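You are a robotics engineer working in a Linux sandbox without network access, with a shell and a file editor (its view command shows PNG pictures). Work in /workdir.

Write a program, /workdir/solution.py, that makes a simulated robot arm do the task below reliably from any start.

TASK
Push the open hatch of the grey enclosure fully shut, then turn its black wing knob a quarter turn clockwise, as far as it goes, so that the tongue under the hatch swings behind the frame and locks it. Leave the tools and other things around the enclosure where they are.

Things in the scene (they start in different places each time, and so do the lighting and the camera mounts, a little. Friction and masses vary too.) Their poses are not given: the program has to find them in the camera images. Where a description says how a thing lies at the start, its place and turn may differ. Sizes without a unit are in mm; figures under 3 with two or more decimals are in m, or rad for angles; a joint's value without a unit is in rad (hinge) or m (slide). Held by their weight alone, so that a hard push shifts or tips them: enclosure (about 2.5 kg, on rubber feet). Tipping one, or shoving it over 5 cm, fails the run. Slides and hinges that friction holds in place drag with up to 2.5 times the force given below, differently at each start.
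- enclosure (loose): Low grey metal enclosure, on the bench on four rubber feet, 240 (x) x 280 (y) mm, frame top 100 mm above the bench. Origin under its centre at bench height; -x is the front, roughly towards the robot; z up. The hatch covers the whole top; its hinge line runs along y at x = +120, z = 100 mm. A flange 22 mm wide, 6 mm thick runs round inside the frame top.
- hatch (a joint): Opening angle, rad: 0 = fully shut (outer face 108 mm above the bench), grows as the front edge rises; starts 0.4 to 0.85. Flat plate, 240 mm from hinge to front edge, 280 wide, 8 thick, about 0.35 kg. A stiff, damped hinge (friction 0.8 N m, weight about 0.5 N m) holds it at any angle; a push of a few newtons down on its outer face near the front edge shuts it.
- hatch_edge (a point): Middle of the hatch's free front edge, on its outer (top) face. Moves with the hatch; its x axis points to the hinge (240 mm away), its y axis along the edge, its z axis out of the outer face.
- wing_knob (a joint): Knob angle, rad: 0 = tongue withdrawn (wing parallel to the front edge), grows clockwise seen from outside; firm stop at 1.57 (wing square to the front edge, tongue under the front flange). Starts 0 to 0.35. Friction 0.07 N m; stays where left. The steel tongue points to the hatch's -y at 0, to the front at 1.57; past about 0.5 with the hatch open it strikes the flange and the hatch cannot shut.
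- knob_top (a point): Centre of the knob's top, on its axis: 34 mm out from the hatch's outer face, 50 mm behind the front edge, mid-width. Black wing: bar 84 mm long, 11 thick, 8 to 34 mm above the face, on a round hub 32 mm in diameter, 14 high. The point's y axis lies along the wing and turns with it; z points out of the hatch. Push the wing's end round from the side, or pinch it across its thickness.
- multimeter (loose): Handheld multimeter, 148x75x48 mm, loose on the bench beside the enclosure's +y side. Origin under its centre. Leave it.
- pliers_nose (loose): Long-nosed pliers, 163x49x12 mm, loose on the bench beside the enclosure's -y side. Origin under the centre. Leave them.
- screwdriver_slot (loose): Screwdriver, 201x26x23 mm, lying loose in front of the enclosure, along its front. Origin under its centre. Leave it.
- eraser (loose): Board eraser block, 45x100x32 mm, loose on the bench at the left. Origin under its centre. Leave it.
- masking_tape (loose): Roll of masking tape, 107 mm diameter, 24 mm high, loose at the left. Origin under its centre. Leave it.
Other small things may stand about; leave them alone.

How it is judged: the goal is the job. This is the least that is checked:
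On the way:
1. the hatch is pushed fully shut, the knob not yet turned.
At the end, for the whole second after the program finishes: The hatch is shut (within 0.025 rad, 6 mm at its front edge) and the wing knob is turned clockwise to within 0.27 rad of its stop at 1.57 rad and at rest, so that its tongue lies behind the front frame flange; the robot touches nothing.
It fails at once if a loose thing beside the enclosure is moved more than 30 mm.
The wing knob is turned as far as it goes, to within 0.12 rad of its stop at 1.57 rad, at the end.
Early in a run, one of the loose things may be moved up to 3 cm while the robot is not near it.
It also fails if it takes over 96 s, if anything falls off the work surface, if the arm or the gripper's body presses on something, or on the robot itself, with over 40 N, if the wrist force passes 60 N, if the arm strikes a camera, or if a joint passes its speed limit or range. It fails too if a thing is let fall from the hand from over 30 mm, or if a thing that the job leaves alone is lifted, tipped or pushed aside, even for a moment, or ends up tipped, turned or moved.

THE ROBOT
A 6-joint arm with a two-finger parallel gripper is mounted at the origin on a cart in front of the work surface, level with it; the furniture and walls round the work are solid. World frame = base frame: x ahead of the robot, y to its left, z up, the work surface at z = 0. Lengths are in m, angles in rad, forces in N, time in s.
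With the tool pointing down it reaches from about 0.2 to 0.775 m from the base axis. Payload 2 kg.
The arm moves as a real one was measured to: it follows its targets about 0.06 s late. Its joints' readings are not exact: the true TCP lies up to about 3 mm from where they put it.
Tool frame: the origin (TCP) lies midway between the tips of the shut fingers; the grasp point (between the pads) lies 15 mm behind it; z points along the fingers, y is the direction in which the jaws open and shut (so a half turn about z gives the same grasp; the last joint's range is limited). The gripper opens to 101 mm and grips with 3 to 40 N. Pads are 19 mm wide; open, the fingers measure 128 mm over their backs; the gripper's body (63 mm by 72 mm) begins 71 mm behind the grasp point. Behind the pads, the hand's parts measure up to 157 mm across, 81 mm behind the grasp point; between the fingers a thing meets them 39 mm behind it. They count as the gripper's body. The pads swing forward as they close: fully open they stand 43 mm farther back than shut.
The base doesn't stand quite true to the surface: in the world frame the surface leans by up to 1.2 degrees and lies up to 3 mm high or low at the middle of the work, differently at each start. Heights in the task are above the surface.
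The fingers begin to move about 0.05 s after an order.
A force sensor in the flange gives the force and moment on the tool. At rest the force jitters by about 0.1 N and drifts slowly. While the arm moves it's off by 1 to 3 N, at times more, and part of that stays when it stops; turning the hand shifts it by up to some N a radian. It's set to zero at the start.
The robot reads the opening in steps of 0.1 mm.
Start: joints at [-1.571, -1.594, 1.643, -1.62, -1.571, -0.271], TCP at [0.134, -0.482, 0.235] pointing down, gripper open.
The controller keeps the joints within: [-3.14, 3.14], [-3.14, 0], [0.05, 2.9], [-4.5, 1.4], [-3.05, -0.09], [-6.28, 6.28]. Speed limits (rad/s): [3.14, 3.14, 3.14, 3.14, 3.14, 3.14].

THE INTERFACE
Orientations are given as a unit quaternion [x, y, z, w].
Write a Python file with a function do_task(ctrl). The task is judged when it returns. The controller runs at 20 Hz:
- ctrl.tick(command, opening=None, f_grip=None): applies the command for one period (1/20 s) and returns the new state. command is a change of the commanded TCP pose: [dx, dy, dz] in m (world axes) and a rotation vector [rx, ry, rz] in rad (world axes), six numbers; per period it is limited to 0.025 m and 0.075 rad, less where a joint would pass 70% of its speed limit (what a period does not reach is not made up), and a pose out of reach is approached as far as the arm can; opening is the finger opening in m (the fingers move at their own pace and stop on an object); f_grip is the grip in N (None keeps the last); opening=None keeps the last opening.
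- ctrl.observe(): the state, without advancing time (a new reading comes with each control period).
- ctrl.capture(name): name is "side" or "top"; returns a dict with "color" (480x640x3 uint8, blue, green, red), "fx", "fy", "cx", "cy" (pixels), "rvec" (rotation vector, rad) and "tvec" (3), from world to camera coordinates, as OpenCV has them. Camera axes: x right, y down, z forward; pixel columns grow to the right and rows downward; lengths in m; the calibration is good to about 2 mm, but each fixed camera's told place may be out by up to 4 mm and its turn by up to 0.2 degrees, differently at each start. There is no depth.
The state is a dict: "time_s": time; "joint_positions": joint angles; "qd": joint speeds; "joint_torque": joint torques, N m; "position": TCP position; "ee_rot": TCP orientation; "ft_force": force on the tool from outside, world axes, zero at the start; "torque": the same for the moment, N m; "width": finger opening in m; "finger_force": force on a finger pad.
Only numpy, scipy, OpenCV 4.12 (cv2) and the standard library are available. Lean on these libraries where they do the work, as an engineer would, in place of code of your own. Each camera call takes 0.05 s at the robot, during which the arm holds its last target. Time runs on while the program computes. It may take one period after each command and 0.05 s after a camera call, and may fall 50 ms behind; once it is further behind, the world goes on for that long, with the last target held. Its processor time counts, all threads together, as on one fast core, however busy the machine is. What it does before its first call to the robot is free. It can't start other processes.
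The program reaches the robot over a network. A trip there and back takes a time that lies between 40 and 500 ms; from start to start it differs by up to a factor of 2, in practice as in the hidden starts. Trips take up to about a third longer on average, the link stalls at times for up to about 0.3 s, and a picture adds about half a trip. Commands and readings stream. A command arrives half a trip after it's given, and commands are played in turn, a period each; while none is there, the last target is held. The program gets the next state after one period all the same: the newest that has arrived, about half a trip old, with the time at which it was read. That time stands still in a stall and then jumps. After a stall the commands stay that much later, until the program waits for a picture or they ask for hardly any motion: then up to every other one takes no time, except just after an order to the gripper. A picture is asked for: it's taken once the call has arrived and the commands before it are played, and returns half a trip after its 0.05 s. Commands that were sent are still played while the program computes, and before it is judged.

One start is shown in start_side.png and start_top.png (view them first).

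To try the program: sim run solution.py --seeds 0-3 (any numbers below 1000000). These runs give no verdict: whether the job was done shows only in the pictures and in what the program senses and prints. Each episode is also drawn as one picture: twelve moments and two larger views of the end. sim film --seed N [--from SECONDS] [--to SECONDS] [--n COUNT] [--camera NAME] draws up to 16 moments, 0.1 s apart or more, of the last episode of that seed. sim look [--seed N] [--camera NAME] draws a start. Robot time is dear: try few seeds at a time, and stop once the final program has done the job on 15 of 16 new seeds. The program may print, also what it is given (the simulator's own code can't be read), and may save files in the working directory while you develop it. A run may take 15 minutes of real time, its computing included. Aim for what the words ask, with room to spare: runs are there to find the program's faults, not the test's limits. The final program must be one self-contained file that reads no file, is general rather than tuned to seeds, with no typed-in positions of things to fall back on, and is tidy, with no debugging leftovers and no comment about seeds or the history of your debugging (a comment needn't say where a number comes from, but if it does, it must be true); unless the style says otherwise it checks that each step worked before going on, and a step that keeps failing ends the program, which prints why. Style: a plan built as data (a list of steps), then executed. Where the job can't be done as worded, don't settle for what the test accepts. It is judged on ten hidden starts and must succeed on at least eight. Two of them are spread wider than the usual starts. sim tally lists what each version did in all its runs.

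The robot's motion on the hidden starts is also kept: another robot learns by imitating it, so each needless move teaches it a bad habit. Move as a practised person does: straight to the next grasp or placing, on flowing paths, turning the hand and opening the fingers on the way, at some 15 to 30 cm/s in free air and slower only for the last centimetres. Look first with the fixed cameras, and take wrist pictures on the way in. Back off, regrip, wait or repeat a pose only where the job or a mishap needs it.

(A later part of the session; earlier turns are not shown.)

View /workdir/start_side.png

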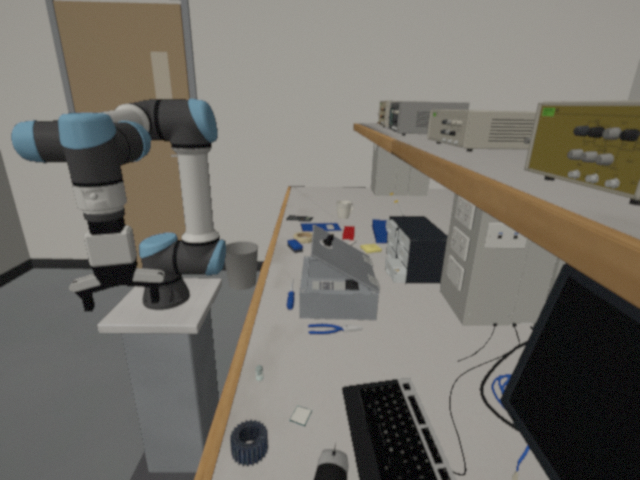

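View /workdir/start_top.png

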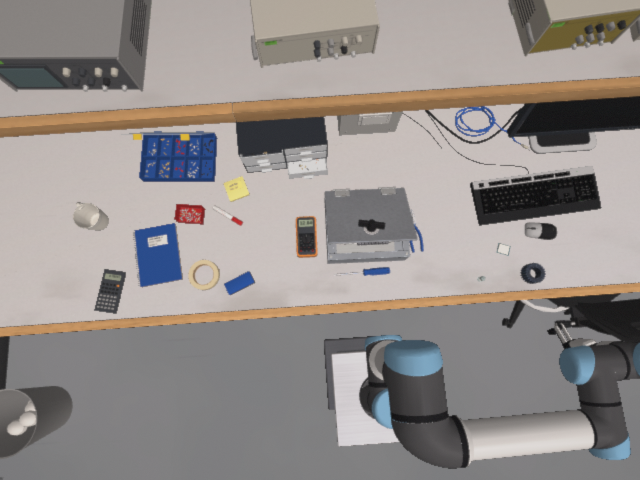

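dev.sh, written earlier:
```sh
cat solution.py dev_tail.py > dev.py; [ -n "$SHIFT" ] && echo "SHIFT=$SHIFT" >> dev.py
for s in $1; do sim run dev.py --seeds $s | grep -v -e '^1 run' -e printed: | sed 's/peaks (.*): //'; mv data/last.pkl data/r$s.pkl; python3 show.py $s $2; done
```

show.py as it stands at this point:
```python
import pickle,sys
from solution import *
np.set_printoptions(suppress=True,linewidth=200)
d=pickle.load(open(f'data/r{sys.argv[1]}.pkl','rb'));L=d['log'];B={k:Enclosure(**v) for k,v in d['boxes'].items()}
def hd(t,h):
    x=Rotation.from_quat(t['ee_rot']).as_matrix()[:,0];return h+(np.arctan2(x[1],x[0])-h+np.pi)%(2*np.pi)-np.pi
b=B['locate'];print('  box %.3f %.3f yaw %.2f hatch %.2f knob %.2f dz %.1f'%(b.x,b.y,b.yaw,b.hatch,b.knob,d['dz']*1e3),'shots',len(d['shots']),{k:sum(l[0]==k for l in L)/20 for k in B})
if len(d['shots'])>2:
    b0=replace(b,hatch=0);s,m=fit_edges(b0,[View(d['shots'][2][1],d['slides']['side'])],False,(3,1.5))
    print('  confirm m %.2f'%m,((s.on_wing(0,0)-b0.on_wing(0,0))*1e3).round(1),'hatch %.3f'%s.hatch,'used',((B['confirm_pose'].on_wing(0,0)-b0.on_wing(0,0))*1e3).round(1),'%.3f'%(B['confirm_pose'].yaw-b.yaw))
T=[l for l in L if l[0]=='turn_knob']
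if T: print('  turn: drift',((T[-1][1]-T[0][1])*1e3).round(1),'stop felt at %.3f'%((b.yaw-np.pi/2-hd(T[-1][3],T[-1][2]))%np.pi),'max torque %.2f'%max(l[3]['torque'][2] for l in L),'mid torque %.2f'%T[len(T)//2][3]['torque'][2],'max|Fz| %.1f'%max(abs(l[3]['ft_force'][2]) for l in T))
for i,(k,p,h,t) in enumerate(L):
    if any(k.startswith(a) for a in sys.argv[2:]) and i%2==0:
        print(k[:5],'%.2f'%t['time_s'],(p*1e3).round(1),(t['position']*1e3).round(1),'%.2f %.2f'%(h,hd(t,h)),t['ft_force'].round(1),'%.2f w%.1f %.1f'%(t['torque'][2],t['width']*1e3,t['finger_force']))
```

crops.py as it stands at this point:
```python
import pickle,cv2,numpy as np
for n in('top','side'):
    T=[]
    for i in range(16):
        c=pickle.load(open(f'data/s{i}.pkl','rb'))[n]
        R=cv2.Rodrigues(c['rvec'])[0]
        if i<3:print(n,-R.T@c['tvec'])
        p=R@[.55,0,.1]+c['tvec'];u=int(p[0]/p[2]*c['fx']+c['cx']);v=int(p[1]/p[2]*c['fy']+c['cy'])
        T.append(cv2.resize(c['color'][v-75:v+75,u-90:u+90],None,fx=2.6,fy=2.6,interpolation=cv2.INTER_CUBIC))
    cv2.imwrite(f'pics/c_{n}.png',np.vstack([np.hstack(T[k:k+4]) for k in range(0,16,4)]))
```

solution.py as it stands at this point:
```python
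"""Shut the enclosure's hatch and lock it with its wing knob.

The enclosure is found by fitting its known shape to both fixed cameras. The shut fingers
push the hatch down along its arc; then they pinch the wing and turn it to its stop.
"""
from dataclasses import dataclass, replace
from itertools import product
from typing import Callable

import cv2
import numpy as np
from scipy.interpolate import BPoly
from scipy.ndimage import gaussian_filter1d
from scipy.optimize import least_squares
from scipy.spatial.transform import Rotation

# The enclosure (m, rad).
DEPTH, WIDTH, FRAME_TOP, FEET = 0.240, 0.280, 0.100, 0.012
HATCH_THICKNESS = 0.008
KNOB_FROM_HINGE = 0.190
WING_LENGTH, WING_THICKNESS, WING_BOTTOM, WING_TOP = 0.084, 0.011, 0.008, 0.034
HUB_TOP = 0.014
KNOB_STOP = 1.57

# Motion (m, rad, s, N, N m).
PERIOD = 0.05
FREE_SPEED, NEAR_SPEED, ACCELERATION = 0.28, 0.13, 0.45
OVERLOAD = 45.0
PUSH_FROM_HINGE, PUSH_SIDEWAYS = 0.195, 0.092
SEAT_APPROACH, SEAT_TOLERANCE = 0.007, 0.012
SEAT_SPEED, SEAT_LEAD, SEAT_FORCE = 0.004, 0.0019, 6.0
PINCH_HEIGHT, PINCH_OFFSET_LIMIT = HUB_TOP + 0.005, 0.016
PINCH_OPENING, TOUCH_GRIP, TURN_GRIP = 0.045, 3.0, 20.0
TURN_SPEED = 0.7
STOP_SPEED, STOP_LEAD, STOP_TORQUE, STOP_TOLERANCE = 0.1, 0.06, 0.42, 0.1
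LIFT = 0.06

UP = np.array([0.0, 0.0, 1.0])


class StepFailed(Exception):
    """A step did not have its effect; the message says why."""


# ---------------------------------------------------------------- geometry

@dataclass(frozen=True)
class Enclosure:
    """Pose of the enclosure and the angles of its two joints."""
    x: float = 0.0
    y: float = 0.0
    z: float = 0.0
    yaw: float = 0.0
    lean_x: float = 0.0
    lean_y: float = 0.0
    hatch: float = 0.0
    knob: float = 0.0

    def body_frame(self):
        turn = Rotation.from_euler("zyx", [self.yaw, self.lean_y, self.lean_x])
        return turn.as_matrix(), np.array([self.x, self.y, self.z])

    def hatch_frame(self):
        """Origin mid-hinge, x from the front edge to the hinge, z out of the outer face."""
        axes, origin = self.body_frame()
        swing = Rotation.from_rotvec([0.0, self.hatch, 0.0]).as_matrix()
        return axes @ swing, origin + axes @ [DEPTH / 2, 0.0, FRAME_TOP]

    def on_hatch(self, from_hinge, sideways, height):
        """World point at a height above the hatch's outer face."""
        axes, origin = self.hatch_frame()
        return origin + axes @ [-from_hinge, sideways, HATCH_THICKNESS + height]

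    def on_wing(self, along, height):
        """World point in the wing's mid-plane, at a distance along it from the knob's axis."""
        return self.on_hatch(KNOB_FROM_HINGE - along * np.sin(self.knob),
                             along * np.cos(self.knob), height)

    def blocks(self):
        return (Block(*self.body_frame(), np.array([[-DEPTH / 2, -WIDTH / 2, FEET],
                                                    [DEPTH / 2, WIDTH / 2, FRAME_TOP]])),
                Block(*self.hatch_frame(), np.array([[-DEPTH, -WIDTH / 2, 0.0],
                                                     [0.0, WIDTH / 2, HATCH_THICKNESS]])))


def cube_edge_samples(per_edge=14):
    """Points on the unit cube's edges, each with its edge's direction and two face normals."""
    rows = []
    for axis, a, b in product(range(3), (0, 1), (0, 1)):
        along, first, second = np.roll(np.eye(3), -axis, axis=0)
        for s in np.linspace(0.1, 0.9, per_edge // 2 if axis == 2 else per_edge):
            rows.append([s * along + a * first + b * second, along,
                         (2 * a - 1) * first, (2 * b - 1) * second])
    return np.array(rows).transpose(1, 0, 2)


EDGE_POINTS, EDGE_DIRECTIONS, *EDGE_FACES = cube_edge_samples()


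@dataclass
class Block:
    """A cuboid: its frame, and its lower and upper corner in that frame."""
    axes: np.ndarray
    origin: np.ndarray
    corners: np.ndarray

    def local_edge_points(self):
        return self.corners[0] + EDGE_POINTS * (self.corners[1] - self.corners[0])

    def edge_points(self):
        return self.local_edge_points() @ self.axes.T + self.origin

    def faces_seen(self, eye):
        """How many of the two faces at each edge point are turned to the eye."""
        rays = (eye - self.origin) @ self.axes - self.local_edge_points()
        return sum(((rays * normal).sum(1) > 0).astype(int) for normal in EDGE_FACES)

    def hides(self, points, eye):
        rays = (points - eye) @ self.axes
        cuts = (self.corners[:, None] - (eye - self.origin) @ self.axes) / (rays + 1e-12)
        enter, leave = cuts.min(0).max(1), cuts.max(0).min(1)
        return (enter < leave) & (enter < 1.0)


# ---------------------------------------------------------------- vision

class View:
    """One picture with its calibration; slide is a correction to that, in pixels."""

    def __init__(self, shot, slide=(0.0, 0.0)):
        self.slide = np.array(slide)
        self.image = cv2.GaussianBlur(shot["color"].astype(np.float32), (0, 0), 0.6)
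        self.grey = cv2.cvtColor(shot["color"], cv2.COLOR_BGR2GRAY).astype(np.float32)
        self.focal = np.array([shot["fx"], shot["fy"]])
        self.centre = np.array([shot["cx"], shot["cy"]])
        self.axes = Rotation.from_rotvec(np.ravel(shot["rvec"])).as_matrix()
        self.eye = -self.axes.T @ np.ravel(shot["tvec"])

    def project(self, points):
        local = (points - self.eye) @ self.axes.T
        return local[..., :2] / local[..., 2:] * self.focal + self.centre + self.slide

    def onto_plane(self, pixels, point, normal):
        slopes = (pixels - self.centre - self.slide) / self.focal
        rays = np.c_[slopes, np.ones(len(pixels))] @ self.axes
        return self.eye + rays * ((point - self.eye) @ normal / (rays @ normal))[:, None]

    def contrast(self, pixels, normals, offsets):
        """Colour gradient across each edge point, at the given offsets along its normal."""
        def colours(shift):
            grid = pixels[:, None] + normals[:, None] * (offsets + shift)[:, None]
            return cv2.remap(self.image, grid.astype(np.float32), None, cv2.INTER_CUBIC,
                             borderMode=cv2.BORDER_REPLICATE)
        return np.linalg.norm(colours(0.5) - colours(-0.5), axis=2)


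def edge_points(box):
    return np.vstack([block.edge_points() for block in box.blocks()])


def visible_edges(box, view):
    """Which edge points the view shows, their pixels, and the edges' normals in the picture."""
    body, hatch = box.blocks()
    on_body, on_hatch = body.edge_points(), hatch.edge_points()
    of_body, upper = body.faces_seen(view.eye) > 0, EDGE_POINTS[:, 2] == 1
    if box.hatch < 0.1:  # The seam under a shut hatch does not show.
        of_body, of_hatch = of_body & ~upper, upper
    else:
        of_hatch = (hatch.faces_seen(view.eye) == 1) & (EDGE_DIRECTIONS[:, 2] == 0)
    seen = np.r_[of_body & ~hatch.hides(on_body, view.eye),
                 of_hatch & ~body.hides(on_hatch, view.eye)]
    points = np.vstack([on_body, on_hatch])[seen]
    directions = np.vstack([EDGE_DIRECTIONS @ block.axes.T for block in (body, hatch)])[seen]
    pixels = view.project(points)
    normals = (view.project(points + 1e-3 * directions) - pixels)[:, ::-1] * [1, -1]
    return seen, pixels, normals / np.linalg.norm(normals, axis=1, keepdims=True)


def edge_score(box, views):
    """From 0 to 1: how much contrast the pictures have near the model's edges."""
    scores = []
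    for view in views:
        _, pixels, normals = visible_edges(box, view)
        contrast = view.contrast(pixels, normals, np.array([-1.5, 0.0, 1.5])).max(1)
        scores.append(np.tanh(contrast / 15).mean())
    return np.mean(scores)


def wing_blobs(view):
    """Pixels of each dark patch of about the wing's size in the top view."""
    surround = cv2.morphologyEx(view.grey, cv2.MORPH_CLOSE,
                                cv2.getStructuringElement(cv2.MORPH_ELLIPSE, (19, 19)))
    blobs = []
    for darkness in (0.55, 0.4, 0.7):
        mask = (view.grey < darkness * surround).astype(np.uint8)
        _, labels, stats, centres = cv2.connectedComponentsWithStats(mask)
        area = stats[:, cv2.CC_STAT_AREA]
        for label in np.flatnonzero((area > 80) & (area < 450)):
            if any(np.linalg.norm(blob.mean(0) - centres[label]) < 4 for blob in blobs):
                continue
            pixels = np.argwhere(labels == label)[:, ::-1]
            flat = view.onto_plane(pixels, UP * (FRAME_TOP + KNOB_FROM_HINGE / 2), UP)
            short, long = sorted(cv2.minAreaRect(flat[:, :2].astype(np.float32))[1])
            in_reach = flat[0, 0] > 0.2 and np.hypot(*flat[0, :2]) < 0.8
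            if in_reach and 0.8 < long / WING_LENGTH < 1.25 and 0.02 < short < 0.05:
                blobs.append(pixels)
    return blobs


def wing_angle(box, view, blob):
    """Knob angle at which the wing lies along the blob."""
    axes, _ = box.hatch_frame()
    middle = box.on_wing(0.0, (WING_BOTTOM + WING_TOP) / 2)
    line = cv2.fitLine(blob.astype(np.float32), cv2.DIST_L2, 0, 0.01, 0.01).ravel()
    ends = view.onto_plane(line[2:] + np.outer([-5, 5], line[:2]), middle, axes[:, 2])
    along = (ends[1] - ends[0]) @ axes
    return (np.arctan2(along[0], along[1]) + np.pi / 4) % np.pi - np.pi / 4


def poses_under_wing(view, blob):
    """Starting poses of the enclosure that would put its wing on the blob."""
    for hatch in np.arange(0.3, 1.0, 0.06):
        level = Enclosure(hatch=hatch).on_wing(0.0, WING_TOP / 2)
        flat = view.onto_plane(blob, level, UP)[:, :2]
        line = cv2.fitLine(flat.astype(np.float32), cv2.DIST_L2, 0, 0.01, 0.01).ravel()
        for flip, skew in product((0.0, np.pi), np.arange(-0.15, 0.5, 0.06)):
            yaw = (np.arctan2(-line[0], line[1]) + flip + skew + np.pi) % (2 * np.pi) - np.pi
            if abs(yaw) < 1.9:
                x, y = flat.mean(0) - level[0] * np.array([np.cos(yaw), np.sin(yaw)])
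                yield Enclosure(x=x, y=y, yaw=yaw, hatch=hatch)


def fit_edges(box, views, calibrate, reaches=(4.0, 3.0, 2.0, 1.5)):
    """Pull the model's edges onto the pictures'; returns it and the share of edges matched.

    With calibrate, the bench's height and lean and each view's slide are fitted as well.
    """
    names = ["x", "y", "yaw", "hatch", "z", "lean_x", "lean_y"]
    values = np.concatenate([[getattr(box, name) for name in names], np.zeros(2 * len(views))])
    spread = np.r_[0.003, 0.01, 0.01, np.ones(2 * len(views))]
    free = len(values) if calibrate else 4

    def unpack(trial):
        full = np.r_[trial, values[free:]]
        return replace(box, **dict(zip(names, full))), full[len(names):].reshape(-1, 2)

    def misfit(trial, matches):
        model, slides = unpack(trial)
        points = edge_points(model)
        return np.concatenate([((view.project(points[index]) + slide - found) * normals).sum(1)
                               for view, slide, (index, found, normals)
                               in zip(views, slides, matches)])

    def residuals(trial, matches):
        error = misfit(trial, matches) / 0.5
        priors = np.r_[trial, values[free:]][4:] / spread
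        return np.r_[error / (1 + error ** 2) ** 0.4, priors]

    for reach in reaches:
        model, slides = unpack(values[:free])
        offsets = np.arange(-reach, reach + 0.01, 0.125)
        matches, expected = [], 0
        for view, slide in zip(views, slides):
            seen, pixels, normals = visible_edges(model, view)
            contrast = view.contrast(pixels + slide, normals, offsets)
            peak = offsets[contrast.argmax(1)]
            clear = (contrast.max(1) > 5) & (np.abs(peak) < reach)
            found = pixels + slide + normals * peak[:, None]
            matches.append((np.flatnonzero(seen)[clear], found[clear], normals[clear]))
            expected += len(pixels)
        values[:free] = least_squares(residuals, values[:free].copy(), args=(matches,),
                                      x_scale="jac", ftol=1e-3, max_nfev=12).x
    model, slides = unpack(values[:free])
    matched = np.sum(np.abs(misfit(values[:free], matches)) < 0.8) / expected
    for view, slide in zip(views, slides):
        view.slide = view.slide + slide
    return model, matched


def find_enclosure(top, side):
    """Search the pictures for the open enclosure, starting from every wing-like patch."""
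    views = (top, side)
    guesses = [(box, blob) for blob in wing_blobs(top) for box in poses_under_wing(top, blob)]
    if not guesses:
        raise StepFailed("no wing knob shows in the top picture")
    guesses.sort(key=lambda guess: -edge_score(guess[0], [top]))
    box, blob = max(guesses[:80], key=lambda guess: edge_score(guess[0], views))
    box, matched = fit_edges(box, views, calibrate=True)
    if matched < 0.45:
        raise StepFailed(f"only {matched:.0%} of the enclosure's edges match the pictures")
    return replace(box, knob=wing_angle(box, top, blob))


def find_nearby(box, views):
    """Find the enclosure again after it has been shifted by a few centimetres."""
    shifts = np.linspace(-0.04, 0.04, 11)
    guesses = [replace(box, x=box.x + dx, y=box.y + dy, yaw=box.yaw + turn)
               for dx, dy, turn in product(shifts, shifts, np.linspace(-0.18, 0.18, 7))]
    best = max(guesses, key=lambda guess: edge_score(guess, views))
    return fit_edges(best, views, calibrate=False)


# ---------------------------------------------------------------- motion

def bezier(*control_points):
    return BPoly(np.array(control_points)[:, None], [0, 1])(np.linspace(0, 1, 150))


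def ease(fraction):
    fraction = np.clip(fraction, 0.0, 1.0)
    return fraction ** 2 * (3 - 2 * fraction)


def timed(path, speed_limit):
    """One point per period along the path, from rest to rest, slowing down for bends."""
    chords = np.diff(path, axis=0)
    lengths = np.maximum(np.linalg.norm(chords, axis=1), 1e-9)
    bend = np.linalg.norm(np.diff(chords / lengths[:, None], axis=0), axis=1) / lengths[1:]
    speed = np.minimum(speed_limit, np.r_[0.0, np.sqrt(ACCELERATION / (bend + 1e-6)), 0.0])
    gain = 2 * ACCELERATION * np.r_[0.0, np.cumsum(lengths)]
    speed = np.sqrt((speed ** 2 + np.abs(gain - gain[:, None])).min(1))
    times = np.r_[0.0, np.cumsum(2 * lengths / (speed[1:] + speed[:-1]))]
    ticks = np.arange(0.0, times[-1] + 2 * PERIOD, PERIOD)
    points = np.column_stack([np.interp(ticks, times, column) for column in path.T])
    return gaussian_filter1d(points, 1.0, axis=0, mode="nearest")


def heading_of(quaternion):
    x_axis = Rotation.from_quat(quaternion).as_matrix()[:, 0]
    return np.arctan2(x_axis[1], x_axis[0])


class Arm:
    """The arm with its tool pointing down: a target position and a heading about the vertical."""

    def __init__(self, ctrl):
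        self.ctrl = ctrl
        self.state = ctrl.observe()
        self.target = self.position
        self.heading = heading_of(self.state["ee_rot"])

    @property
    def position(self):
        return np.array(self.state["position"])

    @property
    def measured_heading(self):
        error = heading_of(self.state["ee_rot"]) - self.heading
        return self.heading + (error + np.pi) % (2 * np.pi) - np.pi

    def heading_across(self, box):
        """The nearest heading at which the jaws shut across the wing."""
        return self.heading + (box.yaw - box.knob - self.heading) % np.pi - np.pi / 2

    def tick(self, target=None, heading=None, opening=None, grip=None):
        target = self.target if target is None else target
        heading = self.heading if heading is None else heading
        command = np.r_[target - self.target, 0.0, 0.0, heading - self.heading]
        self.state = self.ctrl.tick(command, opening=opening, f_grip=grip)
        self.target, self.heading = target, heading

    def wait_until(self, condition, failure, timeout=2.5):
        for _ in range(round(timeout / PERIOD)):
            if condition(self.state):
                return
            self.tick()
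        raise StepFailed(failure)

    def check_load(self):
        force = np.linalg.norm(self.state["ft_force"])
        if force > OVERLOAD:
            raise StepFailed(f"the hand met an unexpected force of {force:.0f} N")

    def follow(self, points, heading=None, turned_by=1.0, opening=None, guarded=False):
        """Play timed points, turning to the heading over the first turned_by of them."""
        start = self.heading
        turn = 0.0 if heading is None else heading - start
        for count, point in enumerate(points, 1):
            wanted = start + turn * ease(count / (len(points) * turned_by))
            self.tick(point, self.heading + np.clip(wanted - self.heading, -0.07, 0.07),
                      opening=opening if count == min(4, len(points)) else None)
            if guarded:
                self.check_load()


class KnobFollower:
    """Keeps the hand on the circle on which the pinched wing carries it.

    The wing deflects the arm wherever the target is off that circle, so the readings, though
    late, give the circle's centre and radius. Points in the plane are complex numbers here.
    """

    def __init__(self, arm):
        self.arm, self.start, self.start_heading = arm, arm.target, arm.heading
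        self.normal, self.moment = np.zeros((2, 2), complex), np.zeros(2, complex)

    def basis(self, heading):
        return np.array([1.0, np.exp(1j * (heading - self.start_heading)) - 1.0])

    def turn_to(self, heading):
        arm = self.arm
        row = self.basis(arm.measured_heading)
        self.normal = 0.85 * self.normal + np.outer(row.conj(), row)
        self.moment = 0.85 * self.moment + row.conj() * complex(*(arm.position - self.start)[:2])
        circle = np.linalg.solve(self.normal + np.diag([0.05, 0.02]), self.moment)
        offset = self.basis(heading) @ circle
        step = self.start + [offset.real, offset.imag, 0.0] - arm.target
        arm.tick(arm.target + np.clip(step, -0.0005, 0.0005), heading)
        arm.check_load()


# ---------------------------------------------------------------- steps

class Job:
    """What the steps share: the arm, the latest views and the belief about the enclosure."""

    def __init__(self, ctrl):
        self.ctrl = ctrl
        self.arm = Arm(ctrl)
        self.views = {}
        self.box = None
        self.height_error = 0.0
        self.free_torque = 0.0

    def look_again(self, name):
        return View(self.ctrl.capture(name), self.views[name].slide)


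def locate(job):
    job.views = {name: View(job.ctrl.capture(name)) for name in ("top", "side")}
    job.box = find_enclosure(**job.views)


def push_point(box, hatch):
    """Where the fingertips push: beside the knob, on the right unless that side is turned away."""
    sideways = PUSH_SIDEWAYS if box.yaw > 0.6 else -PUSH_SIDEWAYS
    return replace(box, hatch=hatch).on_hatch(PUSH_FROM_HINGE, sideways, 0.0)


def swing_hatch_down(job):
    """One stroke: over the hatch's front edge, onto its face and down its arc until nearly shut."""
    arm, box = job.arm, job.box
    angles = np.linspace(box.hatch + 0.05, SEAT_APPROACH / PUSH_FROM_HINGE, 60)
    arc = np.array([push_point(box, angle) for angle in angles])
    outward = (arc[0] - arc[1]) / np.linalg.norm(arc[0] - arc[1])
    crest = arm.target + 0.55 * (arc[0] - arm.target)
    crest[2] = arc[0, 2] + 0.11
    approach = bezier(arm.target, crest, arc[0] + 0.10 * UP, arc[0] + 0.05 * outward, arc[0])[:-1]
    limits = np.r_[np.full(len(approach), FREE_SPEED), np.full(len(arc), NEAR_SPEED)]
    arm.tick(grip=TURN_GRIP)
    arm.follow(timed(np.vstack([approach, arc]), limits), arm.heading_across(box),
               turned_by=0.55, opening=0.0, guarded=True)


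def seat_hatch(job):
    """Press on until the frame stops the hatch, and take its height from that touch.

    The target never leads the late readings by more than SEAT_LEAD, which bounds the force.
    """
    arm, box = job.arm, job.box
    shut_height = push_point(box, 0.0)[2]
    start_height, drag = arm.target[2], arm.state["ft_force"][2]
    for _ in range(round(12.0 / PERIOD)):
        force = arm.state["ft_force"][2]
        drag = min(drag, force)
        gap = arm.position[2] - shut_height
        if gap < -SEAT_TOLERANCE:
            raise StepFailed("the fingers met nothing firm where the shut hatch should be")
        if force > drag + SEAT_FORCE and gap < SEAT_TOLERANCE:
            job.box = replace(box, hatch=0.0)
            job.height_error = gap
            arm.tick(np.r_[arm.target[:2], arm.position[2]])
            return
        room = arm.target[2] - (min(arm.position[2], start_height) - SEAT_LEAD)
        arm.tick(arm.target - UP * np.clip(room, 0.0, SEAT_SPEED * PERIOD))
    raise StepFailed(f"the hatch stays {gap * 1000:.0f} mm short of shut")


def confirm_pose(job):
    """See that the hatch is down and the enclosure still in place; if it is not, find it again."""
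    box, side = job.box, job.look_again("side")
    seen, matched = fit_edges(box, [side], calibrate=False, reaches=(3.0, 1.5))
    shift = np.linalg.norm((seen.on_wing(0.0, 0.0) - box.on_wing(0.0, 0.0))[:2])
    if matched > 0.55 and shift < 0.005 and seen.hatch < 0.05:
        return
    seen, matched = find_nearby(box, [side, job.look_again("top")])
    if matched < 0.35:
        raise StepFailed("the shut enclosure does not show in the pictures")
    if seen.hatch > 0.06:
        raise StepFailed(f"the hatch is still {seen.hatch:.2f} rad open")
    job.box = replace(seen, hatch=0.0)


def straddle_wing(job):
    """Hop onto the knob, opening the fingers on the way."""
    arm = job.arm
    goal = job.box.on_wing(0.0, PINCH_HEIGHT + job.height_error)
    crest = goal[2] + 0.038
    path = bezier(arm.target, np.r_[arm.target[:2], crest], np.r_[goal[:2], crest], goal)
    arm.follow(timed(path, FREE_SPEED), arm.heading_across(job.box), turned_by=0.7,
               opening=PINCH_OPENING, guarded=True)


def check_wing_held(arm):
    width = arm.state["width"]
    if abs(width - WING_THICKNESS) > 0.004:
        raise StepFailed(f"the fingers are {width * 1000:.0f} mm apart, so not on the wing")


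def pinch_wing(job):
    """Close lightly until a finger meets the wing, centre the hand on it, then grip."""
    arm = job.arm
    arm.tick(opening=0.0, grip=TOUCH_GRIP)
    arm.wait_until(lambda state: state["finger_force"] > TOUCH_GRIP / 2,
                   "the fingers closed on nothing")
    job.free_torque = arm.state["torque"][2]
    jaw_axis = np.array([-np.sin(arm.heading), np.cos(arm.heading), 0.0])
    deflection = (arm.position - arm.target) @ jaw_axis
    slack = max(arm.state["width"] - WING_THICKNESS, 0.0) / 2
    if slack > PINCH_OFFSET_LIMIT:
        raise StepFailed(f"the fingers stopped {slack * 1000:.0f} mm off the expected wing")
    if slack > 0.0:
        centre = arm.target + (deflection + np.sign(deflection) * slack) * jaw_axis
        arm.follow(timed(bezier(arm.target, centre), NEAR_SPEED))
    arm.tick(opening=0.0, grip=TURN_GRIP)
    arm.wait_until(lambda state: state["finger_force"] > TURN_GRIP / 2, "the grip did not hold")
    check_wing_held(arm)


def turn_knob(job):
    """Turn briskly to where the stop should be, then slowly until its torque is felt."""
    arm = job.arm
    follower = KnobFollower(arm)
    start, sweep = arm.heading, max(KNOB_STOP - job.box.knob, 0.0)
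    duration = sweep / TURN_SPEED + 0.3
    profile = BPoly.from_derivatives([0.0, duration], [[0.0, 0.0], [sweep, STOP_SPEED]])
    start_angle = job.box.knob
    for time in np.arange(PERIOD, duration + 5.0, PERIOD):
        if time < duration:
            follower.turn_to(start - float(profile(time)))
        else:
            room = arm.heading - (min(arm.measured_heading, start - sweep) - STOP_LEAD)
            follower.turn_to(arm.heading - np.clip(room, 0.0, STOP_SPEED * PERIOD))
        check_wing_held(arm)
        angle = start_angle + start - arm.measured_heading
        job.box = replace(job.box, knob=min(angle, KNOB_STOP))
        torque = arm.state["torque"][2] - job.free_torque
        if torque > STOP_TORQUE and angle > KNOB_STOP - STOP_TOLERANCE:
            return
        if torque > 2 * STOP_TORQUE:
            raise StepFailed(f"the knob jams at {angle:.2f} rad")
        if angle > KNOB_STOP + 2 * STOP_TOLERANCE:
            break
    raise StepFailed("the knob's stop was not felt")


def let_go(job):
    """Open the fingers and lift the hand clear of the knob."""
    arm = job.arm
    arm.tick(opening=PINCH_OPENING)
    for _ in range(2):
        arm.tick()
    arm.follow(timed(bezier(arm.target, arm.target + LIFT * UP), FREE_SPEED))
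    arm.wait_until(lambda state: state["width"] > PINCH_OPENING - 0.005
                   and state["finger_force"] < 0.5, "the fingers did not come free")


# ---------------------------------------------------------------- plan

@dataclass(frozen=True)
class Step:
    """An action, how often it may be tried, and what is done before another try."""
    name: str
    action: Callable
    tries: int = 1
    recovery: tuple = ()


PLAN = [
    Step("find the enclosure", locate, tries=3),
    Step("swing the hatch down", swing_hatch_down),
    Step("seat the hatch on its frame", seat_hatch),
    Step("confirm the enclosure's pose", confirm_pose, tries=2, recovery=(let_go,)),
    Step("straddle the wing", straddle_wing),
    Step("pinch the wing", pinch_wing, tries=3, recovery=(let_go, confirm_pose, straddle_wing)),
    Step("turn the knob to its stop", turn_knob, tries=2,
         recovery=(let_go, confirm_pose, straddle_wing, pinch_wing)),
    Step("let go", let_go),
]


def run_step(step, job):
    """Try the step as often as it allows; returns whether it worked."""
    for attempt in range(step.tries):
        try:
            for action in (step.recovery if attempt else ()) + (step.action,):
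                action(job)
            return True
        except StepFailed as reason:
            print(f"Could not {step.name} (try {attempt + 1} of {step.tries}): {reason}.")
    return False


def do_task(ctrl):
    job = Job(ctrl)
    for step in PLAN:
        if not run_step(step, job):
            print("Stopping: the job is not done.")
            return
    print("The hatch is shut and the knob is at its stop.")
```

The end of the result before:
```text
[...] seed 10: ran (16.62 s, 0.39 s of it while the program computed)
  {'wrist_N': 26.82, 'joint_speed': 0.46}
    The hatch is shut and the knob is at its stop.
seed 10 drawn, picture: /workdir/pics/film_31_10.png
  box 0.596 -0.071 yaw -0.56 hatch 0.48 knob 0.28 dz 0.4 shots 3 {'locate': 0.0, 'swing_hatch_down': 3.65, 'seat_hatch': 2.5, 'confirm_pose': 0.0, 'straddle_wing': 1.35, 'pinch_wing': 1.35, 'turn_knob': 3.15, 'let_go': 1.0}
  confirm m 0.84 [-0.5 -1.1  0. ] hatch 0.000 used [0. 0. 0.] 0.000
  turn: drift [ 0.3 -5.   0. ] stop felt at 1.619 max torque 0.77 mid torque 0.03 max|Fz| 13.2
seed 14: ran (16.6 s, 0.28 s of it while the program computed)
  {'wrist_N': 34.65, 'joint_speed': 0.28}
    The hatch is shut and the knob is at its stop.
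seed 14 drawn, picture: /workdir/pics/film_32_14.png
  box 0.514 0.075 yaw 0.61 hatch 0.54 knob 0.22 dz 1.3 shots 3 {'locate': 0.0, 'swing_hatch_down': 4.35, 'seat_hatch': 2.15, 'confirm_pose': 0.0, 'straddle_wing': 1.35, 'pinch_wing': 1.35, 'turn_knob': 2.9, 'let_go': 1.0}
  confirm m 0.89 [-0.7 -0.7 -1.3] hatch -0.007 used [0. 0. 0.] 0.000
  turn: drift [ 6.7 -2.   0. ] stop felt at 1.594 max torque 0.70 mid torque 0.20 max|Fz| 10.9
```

```bash
cd /workdir; python3 - <<'E'
s=open('dev_tail.py').read()
s=s.replace("_do(c)\n","_do(c)\n    c.step='away';a=c.job.arm;a.follow(timed(bezier(a.target,a.target+[-.05,-.05,.1],np.array([.28,-.33,.3])),.3));end={n:ctrl.capture(n) for n in('top','side')}\n").replace("dict(log=","dict(end=end,log=")
open('dev_tail.py','w').write(s)
s=open('show.py').read()
s=s.replace("for i,(k,p,h,t)","""if 'end' in d:
    V=[View(d['end'][n],d['slides'][n]) for n in('top','side')];e,m=fit_edges(replace(b,hatch=0),V,False)
    c=V[0].project(e.on_wing(0,.02)).astype(int);g=V[0].grey[c[1]-15:c[1]+16,c[0]-15:c[0]+16]
    _,lab=cv2.connectedComponents((g<(g[15,15]+np.median(g))/2).astype('u1'));bl=np.argwhere(lab==lab[15,15])[:,::-1]+c-15
    print('  END: box moved %.1f mm %.3f rad, hatch %.3f, knob %.2f'%(1e3*np.hypot(e.x-b.x,e.y-b.y),e.yaw-b.yaw,e.hatch,wing_angle(e,V[0],bl)))
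for i,(k,p,h,t)""")
open('show.py','w').write(s)
E
SHIFT=0.03 bash dev.sh "2 7 9 11"
```

View /workdir/pics/film_29_4.png

```text
seed 2: ran (21.3 s, 0.68 s of it while the program computed)
  {'wrist_N': 28.36, 'joint_speed': 0.3}
    belief shifted 0.9994139270408385 -0.03423159997443177
    The hatch is shut and the knob is at its stop.
seed 2 drawn, picture: /workdir/pics/film_33_2.png
  box 0.578 0.085 yaw 0.02 hatch 0.84 knob 0.26 dz 0.4 shots 4 {'locate': 0.0, 'swing_hatch_down': 4.85, 'seat_hatch': 2.15, 'confirm_pose': 0.0, 'straddle_wing': 1.35, 'pinch_wing': 1.25, 'turn_knob': 3.05, 'let_go': 1.0}
  confirm m 0.89 [-0.4  0.3  0.6] hatch 0.003 used [-0.2  0.1 -0. ] 0.001
  turn: drift [ 3.2 -4.3  0. ] stop felt at 1.618 max torque 0.80 mid torque 0.18 max|Fz| 4.9
  END: box moved 0.3 mm 0.001 rad, hatch 0.005, knob 1.58
seed 7: ran (23.82 s, 0.82 s of it while the program computed)
  {'wrist_N': 33.24, 'joint_speed': 0.41}
    belief shifted 0.09387731999585124 0.9955837728641406
    The hatch is shut and the knob is at its stop.
seed 7 drawn, picture: /workdir/pics/film_34_7.png
  box 0.502 0.110 yaw -0.37 hatch 0.84 knob 0.33 dz 1.2 shots 4 {'locate': 0.0, 'swing_hatch_down': 4.65, 'seat_hatch': 2.7, 'confirm_pose': 0.0, 'straddle_wing': 1.3, 'pinch_wing': 1.75, 'turn_knob': 3.3, 'let_go': 1.0}
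  confirm m 0.69 [-0.1 -0.7 -1. ] hatch -0.005 used [0.3 0.  0. ] -0.001
  turn: drift [0.2 0.1 0. ] stop felt at 1.635 max torque 0.80 mid torque 0.15 max|Fz| 16.2
  END: box moved 0.2 mm -0.001 rad, hatch -0.004, knob 1.57
seed 9: ran (21.47 s, 0.68 s of it while the program computed)
  {'wrist_N': 29.77, 'joint_speed': 0.28}
    belief shifted 0.2784002960016681 0.9604651348103083
    The hatch is shut and the knob is at its stop.
seed 9 drawn, picture: /workdir/pics/film_35_9.png
  box 0.563 0.006 yaw 0.28 hatch 0.57 knob 0.25 dz -2.0 shots 4 {'locate': 0.0, 'swing_hatch_down': 4.15, 'seat_hatch': 3.05, 'confirm_pose': 0.0, 'straddle_wing': 1.3, 'pinch_wing': 1.4, 'turn_knob': 2.9, 'let_go': 1.0}
  confirm m 0.77 [ 0.   0.2 -0.6] hatch -0.003 used [ 0.2  0.5 -0. ] -0.004
  turn: drift [ 2.3 -2.   0. ] stop felt at 1.600 max torque 0.66 mid torque 0.10 max|Fz| 5.0
  END: box moved 1.2 mm -0.011 rad, hatch -0.004, knob 1.57
seed 11: ran (20.83 s, 0.79 s of it while the program computed)
  {'wrist_N': 31.46, 'joint_speed': 0.41}
    belief shifted 0.42103108668853695 -0.907046208327817
    The hatch is shut and the knob is at its stop.
seed 11 drawn, picture: /workdir/pics/film_36_11.png
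  box 0.563 0.002 yaw -0.55 hatch 0.70 knob 0.18 dz -0.8 shots 4 {'locate': 0.0, 'swing_hatch_down': 4.1, 'seat_hatch': 2.45, 'confirm_pose': 0.0, 'straddle_wing': 1.35, 'pinch_wing': 1.3, 'turn_knob': 3.05, 'let_go': 1.0}
  confirm m 0.75 [-0.  -2.9  1.6] hatch 0.008 used [ 0.3 -0.1  0. ] 0.003
  turn: drift [0.  2.8 0. ] stop felt at 1.602 max torque 0.65 mid torque 0.15 max|Fz| 12.0
  END: box moved 0.3 mm 0.003 rad, hatch 0.002, knob 1.58
```

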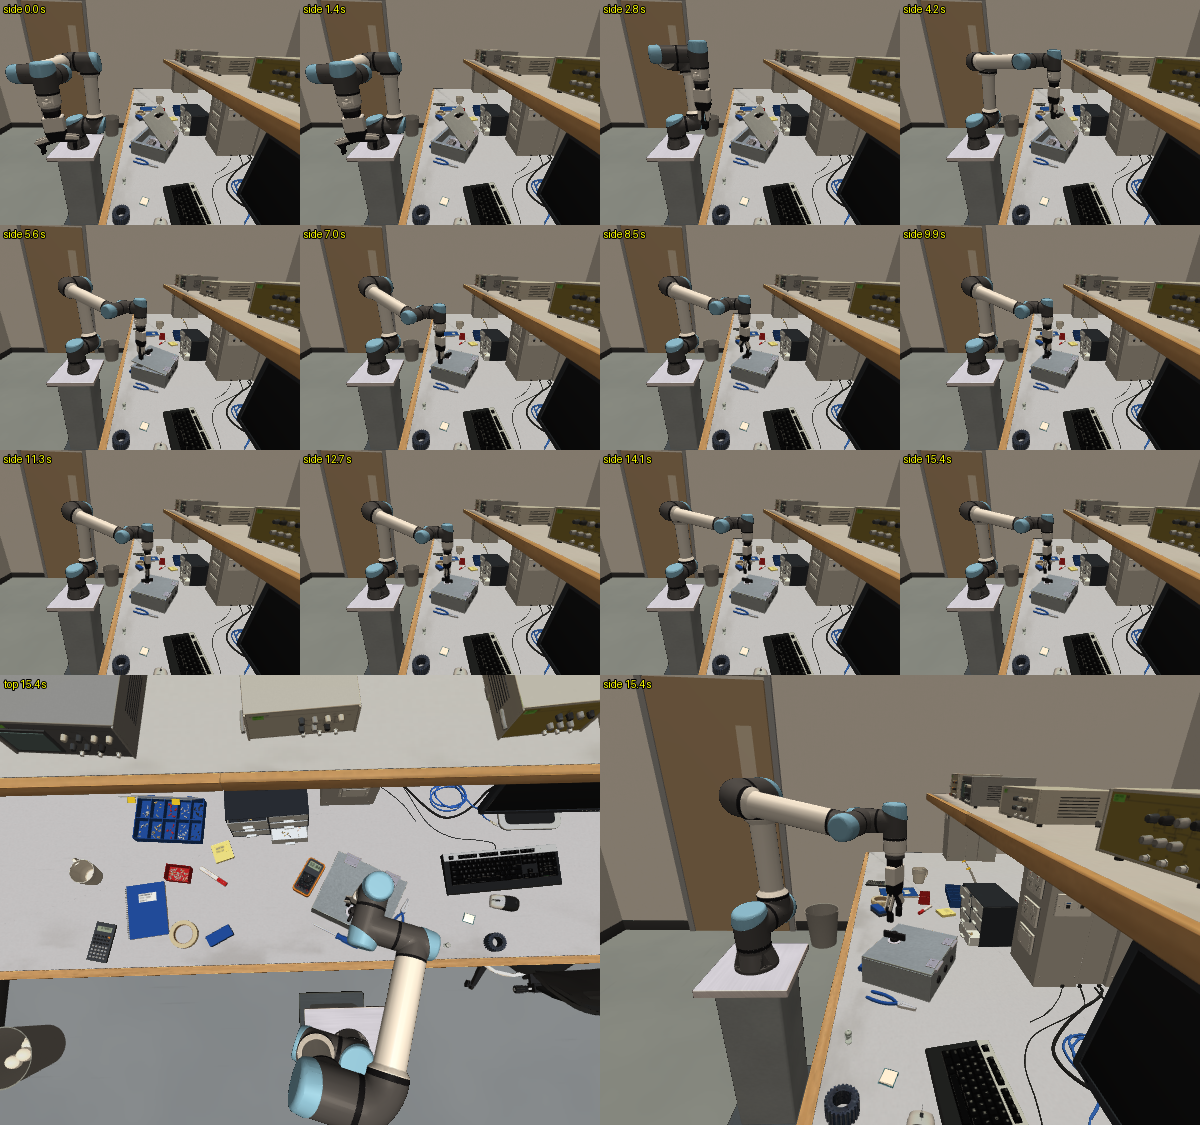

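```bash
cd /workdir; python3 - <<'E'
s=open('solution.py').read()
def rep(a,b):
    global s
    assert s.count(a)==1,a
    s=s.replace(a,b)
rep('''        """Play timed points, turning to the heading over the first turned_by of them."""
''','''        """Play timed points, reaching the heading by the share turned_by of them.

        The fingers are ordered once the hand is under way, so that they do not scrape.
        """
''')
rep('''            print("Stopping: the job is not done.")
''','''            print("Stopping: the job is not done.")
            if job.box is not None:
                run_step(Step("back away", let_go), job)
''')
rep('''    start, sweep = arm.heading, max(KNOB_STOP - job.box.knob, 0.0)
''','''    start, start_angle = arm.heading, job.box.knob
    sweep = max(KNOB_STOP - start_angle, 0.0)
''')
rep("    start_angle = job.box.knob\n","")
rep("the arm, the latest views and","the arm, the calibrated views and")
rep("    Step(\"seat the hatch on its frame\", seat_hatch),","    Step(\"seat the hatch on its frame\", seat_hatch),")
open('solution.py','w').write(s)
E
python3 - <<'E'
import pickle,solution
from solution import *
class C:
    def __init__(s): s.p=np.array([.134,-.482,.235]);s.P=[];s.h=0
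    def observe(s): return dict(position=s.p,ee_rot=[.796,-.605,0,0],ft_force=np.zeros(3))
    def tick(s,c,**k): s.p=s.p+c[:3];s.P.append(s.p);return s.observe()
R=[]
for x,y,yaw,h in product((.46,.64),(-.25,0,.25),(-1.3,-.6,0,.59,.61,1.3),(.4,.9)):
    c=C();j=Job(c);j.box=b=Enclosure(x=x,y=y,yaw=yaw,hatch=h,knob=.3);swing_hatch_down(j);P=np.array(c.P)
    A,o=b.hatch_frame();k=np.argmax(np.linalg.norm(P-push_point(b,h),axis=1)<.015);L=(P[:k]-o)@A
    e=b.blocks()[1].edge_points();w=np.array([b.on_wing(a,.034) for a in np.linspace(-.042,.042,9)])
    D=lambda q:np.linalg.norm(P[:k,None]-q,axis=2).min()
    ins=(L[:,0]>-.24)&(L[:,0]<0)&(abs(L[:,1])<.14)
    R.append([D(e),D(w),L[ins,2].min(),np.hypot(*P[:,:2].T).min(),P[:,0].max(),np.hypot(*P[:,:2].T).max(),abs(j.arm.heading-j.arm.heading_across(b))])
print('edge,wing,above,rmin,xmax,rmax,herr\n',np.min(R,0).round(3),np.max(R,0).round(3))
rng=np.random.default_rng(0)
for name,f in dict(dark=lambda I:I*.5,bright=lambda I:I*1.3,haze=lambda I:I*.65+45,noise=lambda I:I+rng.normal(0,6,I.shape),blur=lambda I:cv2.GaussianBlur(I,(0,0),1)).items():
    o=[]
    for i in range(16):
        d=pickle.load(open(f'data/s{i}.pkl','rb'));b=find_enclosure(View(d['top']),View(d['side']))
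        try:
            c=find_enclosure(*[View({**d[n],'color':np.clip(f(d[n]['color'].astype(float)),0,255).astype('u1')}) for n in('top','side')])
            o.append([1e3*np.hypot(c.x-b.x,c.y-b.y),1e3*(push_point(c,0)-push_point(b,0))[2],c.yaw-b.yaw,c.knob-b.knob])
        except StepFailed as e: print(name,i,e)
    print(name,np.abs(o).max(0).round(3))
E
```

```text
edge,wing,above,rmin,xmax,rmax,herr
 [0.022 0.05  0.023 0.266 0.358 0.5   0.   ] [0.051 0.057 0.031 0.5   0.711 0.777 0.   ]
dark [0.933 0.629 0.002 0.014]
bright [1.161 0.767 0.002 0.006]
haze [1.232 0.703 0.002 0.024]
noise [2.302 0.774 0.003 0.039]
blur [1.387 1.568 0.002 0.076]
```

```bash
cd /workdir; sed -i 's/box.yaw > 0.6 else/box.yaw > 0.3 else/' solution.py; grep -n "box.yaw > \|back away\|DBG" solution.py; sim run solution.py --seeds 100-107 | grep -v printed: | sed 's/peaks (.*): //'
```

```text
439:    sideways = PUSH_SIDEWAYS if box.yaw > 0.3 else -PUSH_SIDEWAYS
613:                run_step(Step("back away", let_go), job)
seed 100: ran (17.61 s, 0.33 s of it while the program computed)
  {'wrist_N': 28.87, 'joint_speed': 0.32}
    The hatch is shut and the knob is at its stop.
seed 101: ran (17.88 s, 0.4 s of it while the program computed)
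  {'wrist_N': 24.77, 'joint_speed': 0.28}
    The hatch is shut and the knob is at its stop.
seed 102: ran (18.23 s, 0.5 s of it while the program computed)
  {'wrist_N': 25.96, 'joint_speed': 0.28}
    The hatch is shut and the knob is at its stop.
seed 103: ran (16.52 s, 0.33 s of it while the program computed)
  {'wrist_N': 25.29, 'joint_speed': 0.29}
    The hatch is shut and the knob is at its stop.
seed 104: ran (17.31 s, 0.44 s of it while the program computed)
  {'wrist_N': 26.42, 'joint_speed': 0.29}
    The hatch is shut and the knob is at its stop.
seed 105: ran (16.85 s, 0.43 s of it while the program computed)
  {'wrist_N': 30.55, 'joint_speed': 0.28}
    The hatch is shut and the knob is at its stop.
seed 106: ran (18.78 s, 0.5 s of it while the program computed)
  {'wrist_N': 28.9, 'joint_speed': 0.31}
    The hatch is shut and the knob is at its stop.
seed 107: ran (16.1 s, 0.2 s of it while the program computed)
  {'wrist_N': 29.61, 'joint_speed': 0.28}
    The hatch is shut and the knob is at its stop.
seed 100 drawn, picture: /workdir/pics/film_44_100.png
seed 101 drawn, picture: /workdir/pics/film_44_101.png
seed 102 drawn, picture: /workdir/pics/film_44_102.png
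seed 103 drawn, picture: /workdir/pics/film_44_103.png
seed 104 drawn, picture: /workdir/pics/film_44_104.png
seed 105 drawn, picture: /workdir/pics/film_44_105.png
seed 106 drawn, picture: /workdir/pics/film_44_106.png
seed 107 drawn, picture: /workdir/pics/film_44_107.png
8 run
```

```bash
cd /workdir; sim run solution.py --seeds 108-115 | grep -v -e printed: -e drawn | sed 's/peaks (.*): //'
python3 - <<'E'
import cv2,glob,numpy as np
T=[]
for s in range(100,116):
    im=cv2.imread(sorted(glob.glob(f'pics/film_*_{s}.png'))[-1]);t=cv2.resize(im[870:1050,820:1030],None,fx=2.2,fy=2.2,interpolation=cv2.INTER_CUBIC)
    cv2.putText(t,str(s),(5,25),0,.8,(0,255,255),2);T.append(t)
cv2.imwrite('pics/ends.png',np.vstack([np.hstack(T[k:k+4]) for k in range(0,16,4)]))
E
sim tally solution.py
```

View /workdir/pics/ends.png

```text
seed 108: ran (17.88 s, 0.38 s of it while the program computed)
  {'wrist_N': 25.11, 'joint_speed': 0.28}
    The hatch is shut and the knob is at its stop.
seed 109: ran (19.92 s, 0.4 s of it while the program computed)
  {'wrist_N': 26.53, 'joint_speed': 0.31}
    The hatch is shut and the knob is at its stop.
seed 110: ran (19.81 s, 0.34 s of it while the program computed)
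  {'wrist_N': 27.25, 'joint_speed': 0.29}
    The hatch is shut and the knob is at its stop.
seed 111: ran (19.62 s, 0.35 s of it while the program computed)
  {'wrist_N': 28.03, 'joint_speed': 0.28}
    The hatch is shut and the knob is at its stop.
seed 112: ran (17.53 s, 0.43 s of it while the program computed)
  {'wrist_N': 29.7, 'joint_speed': 0.42}
    The hatch is shut and the knob is at its stop.
seed 113: ran (16.76 s, 0.28 s of it while the program computed)
  {'wrist_N': 25.3, 'joint_speed': 0.28}
    The hatch is shut and the knob is at its stop.
seed 114: ran (18.92 s, 0.3 s of it while the program computed)
  {'wrist_N': 28.37, 'joint_speed': 0.29}
    The hatch is shut and the knob is at its stop.
seed 115: ran (17.28 s, 0.37 s of it while the program computed)
  {'wrist_N': 25.45, 'joint_speed': 0.28}
    The hatch is shut and the knob is at its stop.
8 run
version 1, grab.py: 4 runs, on seeds 0-3; peak wrist force 0 N, highest fall 0 mm, largest shift of a thing to be left alone 0 mm
version 2, grab.py: 12 runs, on seeds 4-15; peak wrist force 0 N, highest fall 0 mm, largest shift of a thing to be left alone 0 mm
version 3, watch.py: 8 runs, on seeds 0-7; peak wrist force 0 N, highest fall 0 mm, largest shift of a thing to be left alone 0 mm
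version 4, exp.py: 2 runs, on seeds 0,3; peak wrist force 45 N, highest fall 0 mm, largest shift of a thing to be left alone 0 mm
version 5, dev.py: 2 runs, on seeds 1,3; peak wrist force 28 N, highest fall 0 mm, largest shift of a thing to be left alone 0 mm
version 6, dev.py: 4 runs, on seeds 4,7,10,14; peak wrist force 35 N, highest fall 0 mm, largest shift of a thing to be left alone 0 mm
version 7, dev.py: 4 runs, on seeds 2,7,9,11; peak wrist force 33 N, highest fall 0 mm, largest shift of a thing to be left alone 0 mm
version 8, solution.py as it stands: 16 runs, on seeds 100-115; peak wrist force 31 N, highest fall 0 mm, largest shift of a thing to be left alone 0 mm
```

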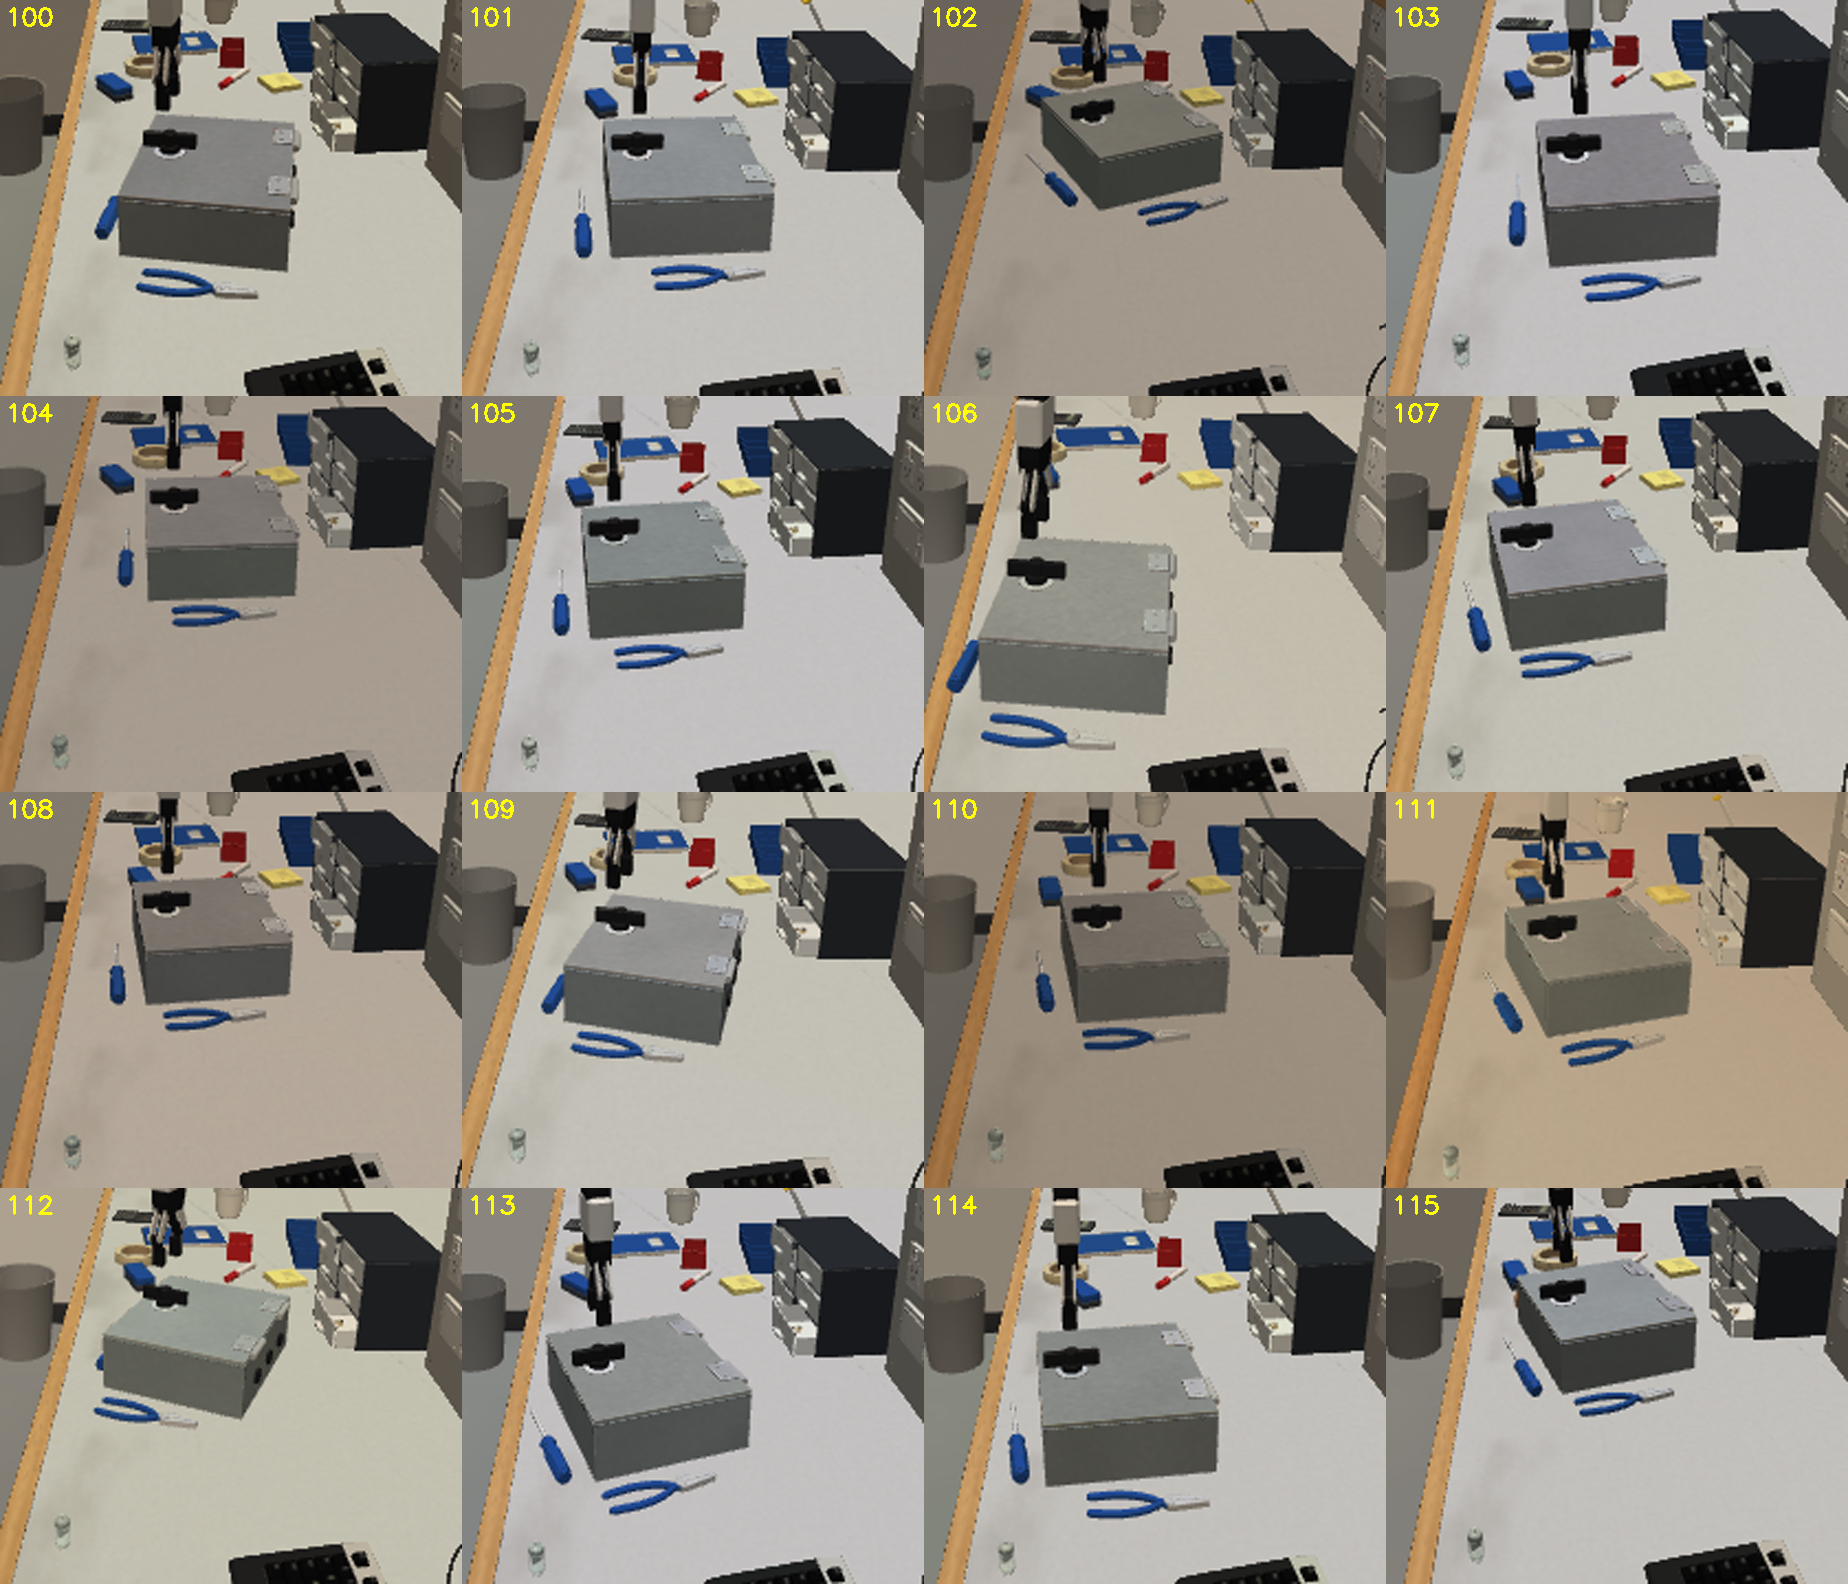

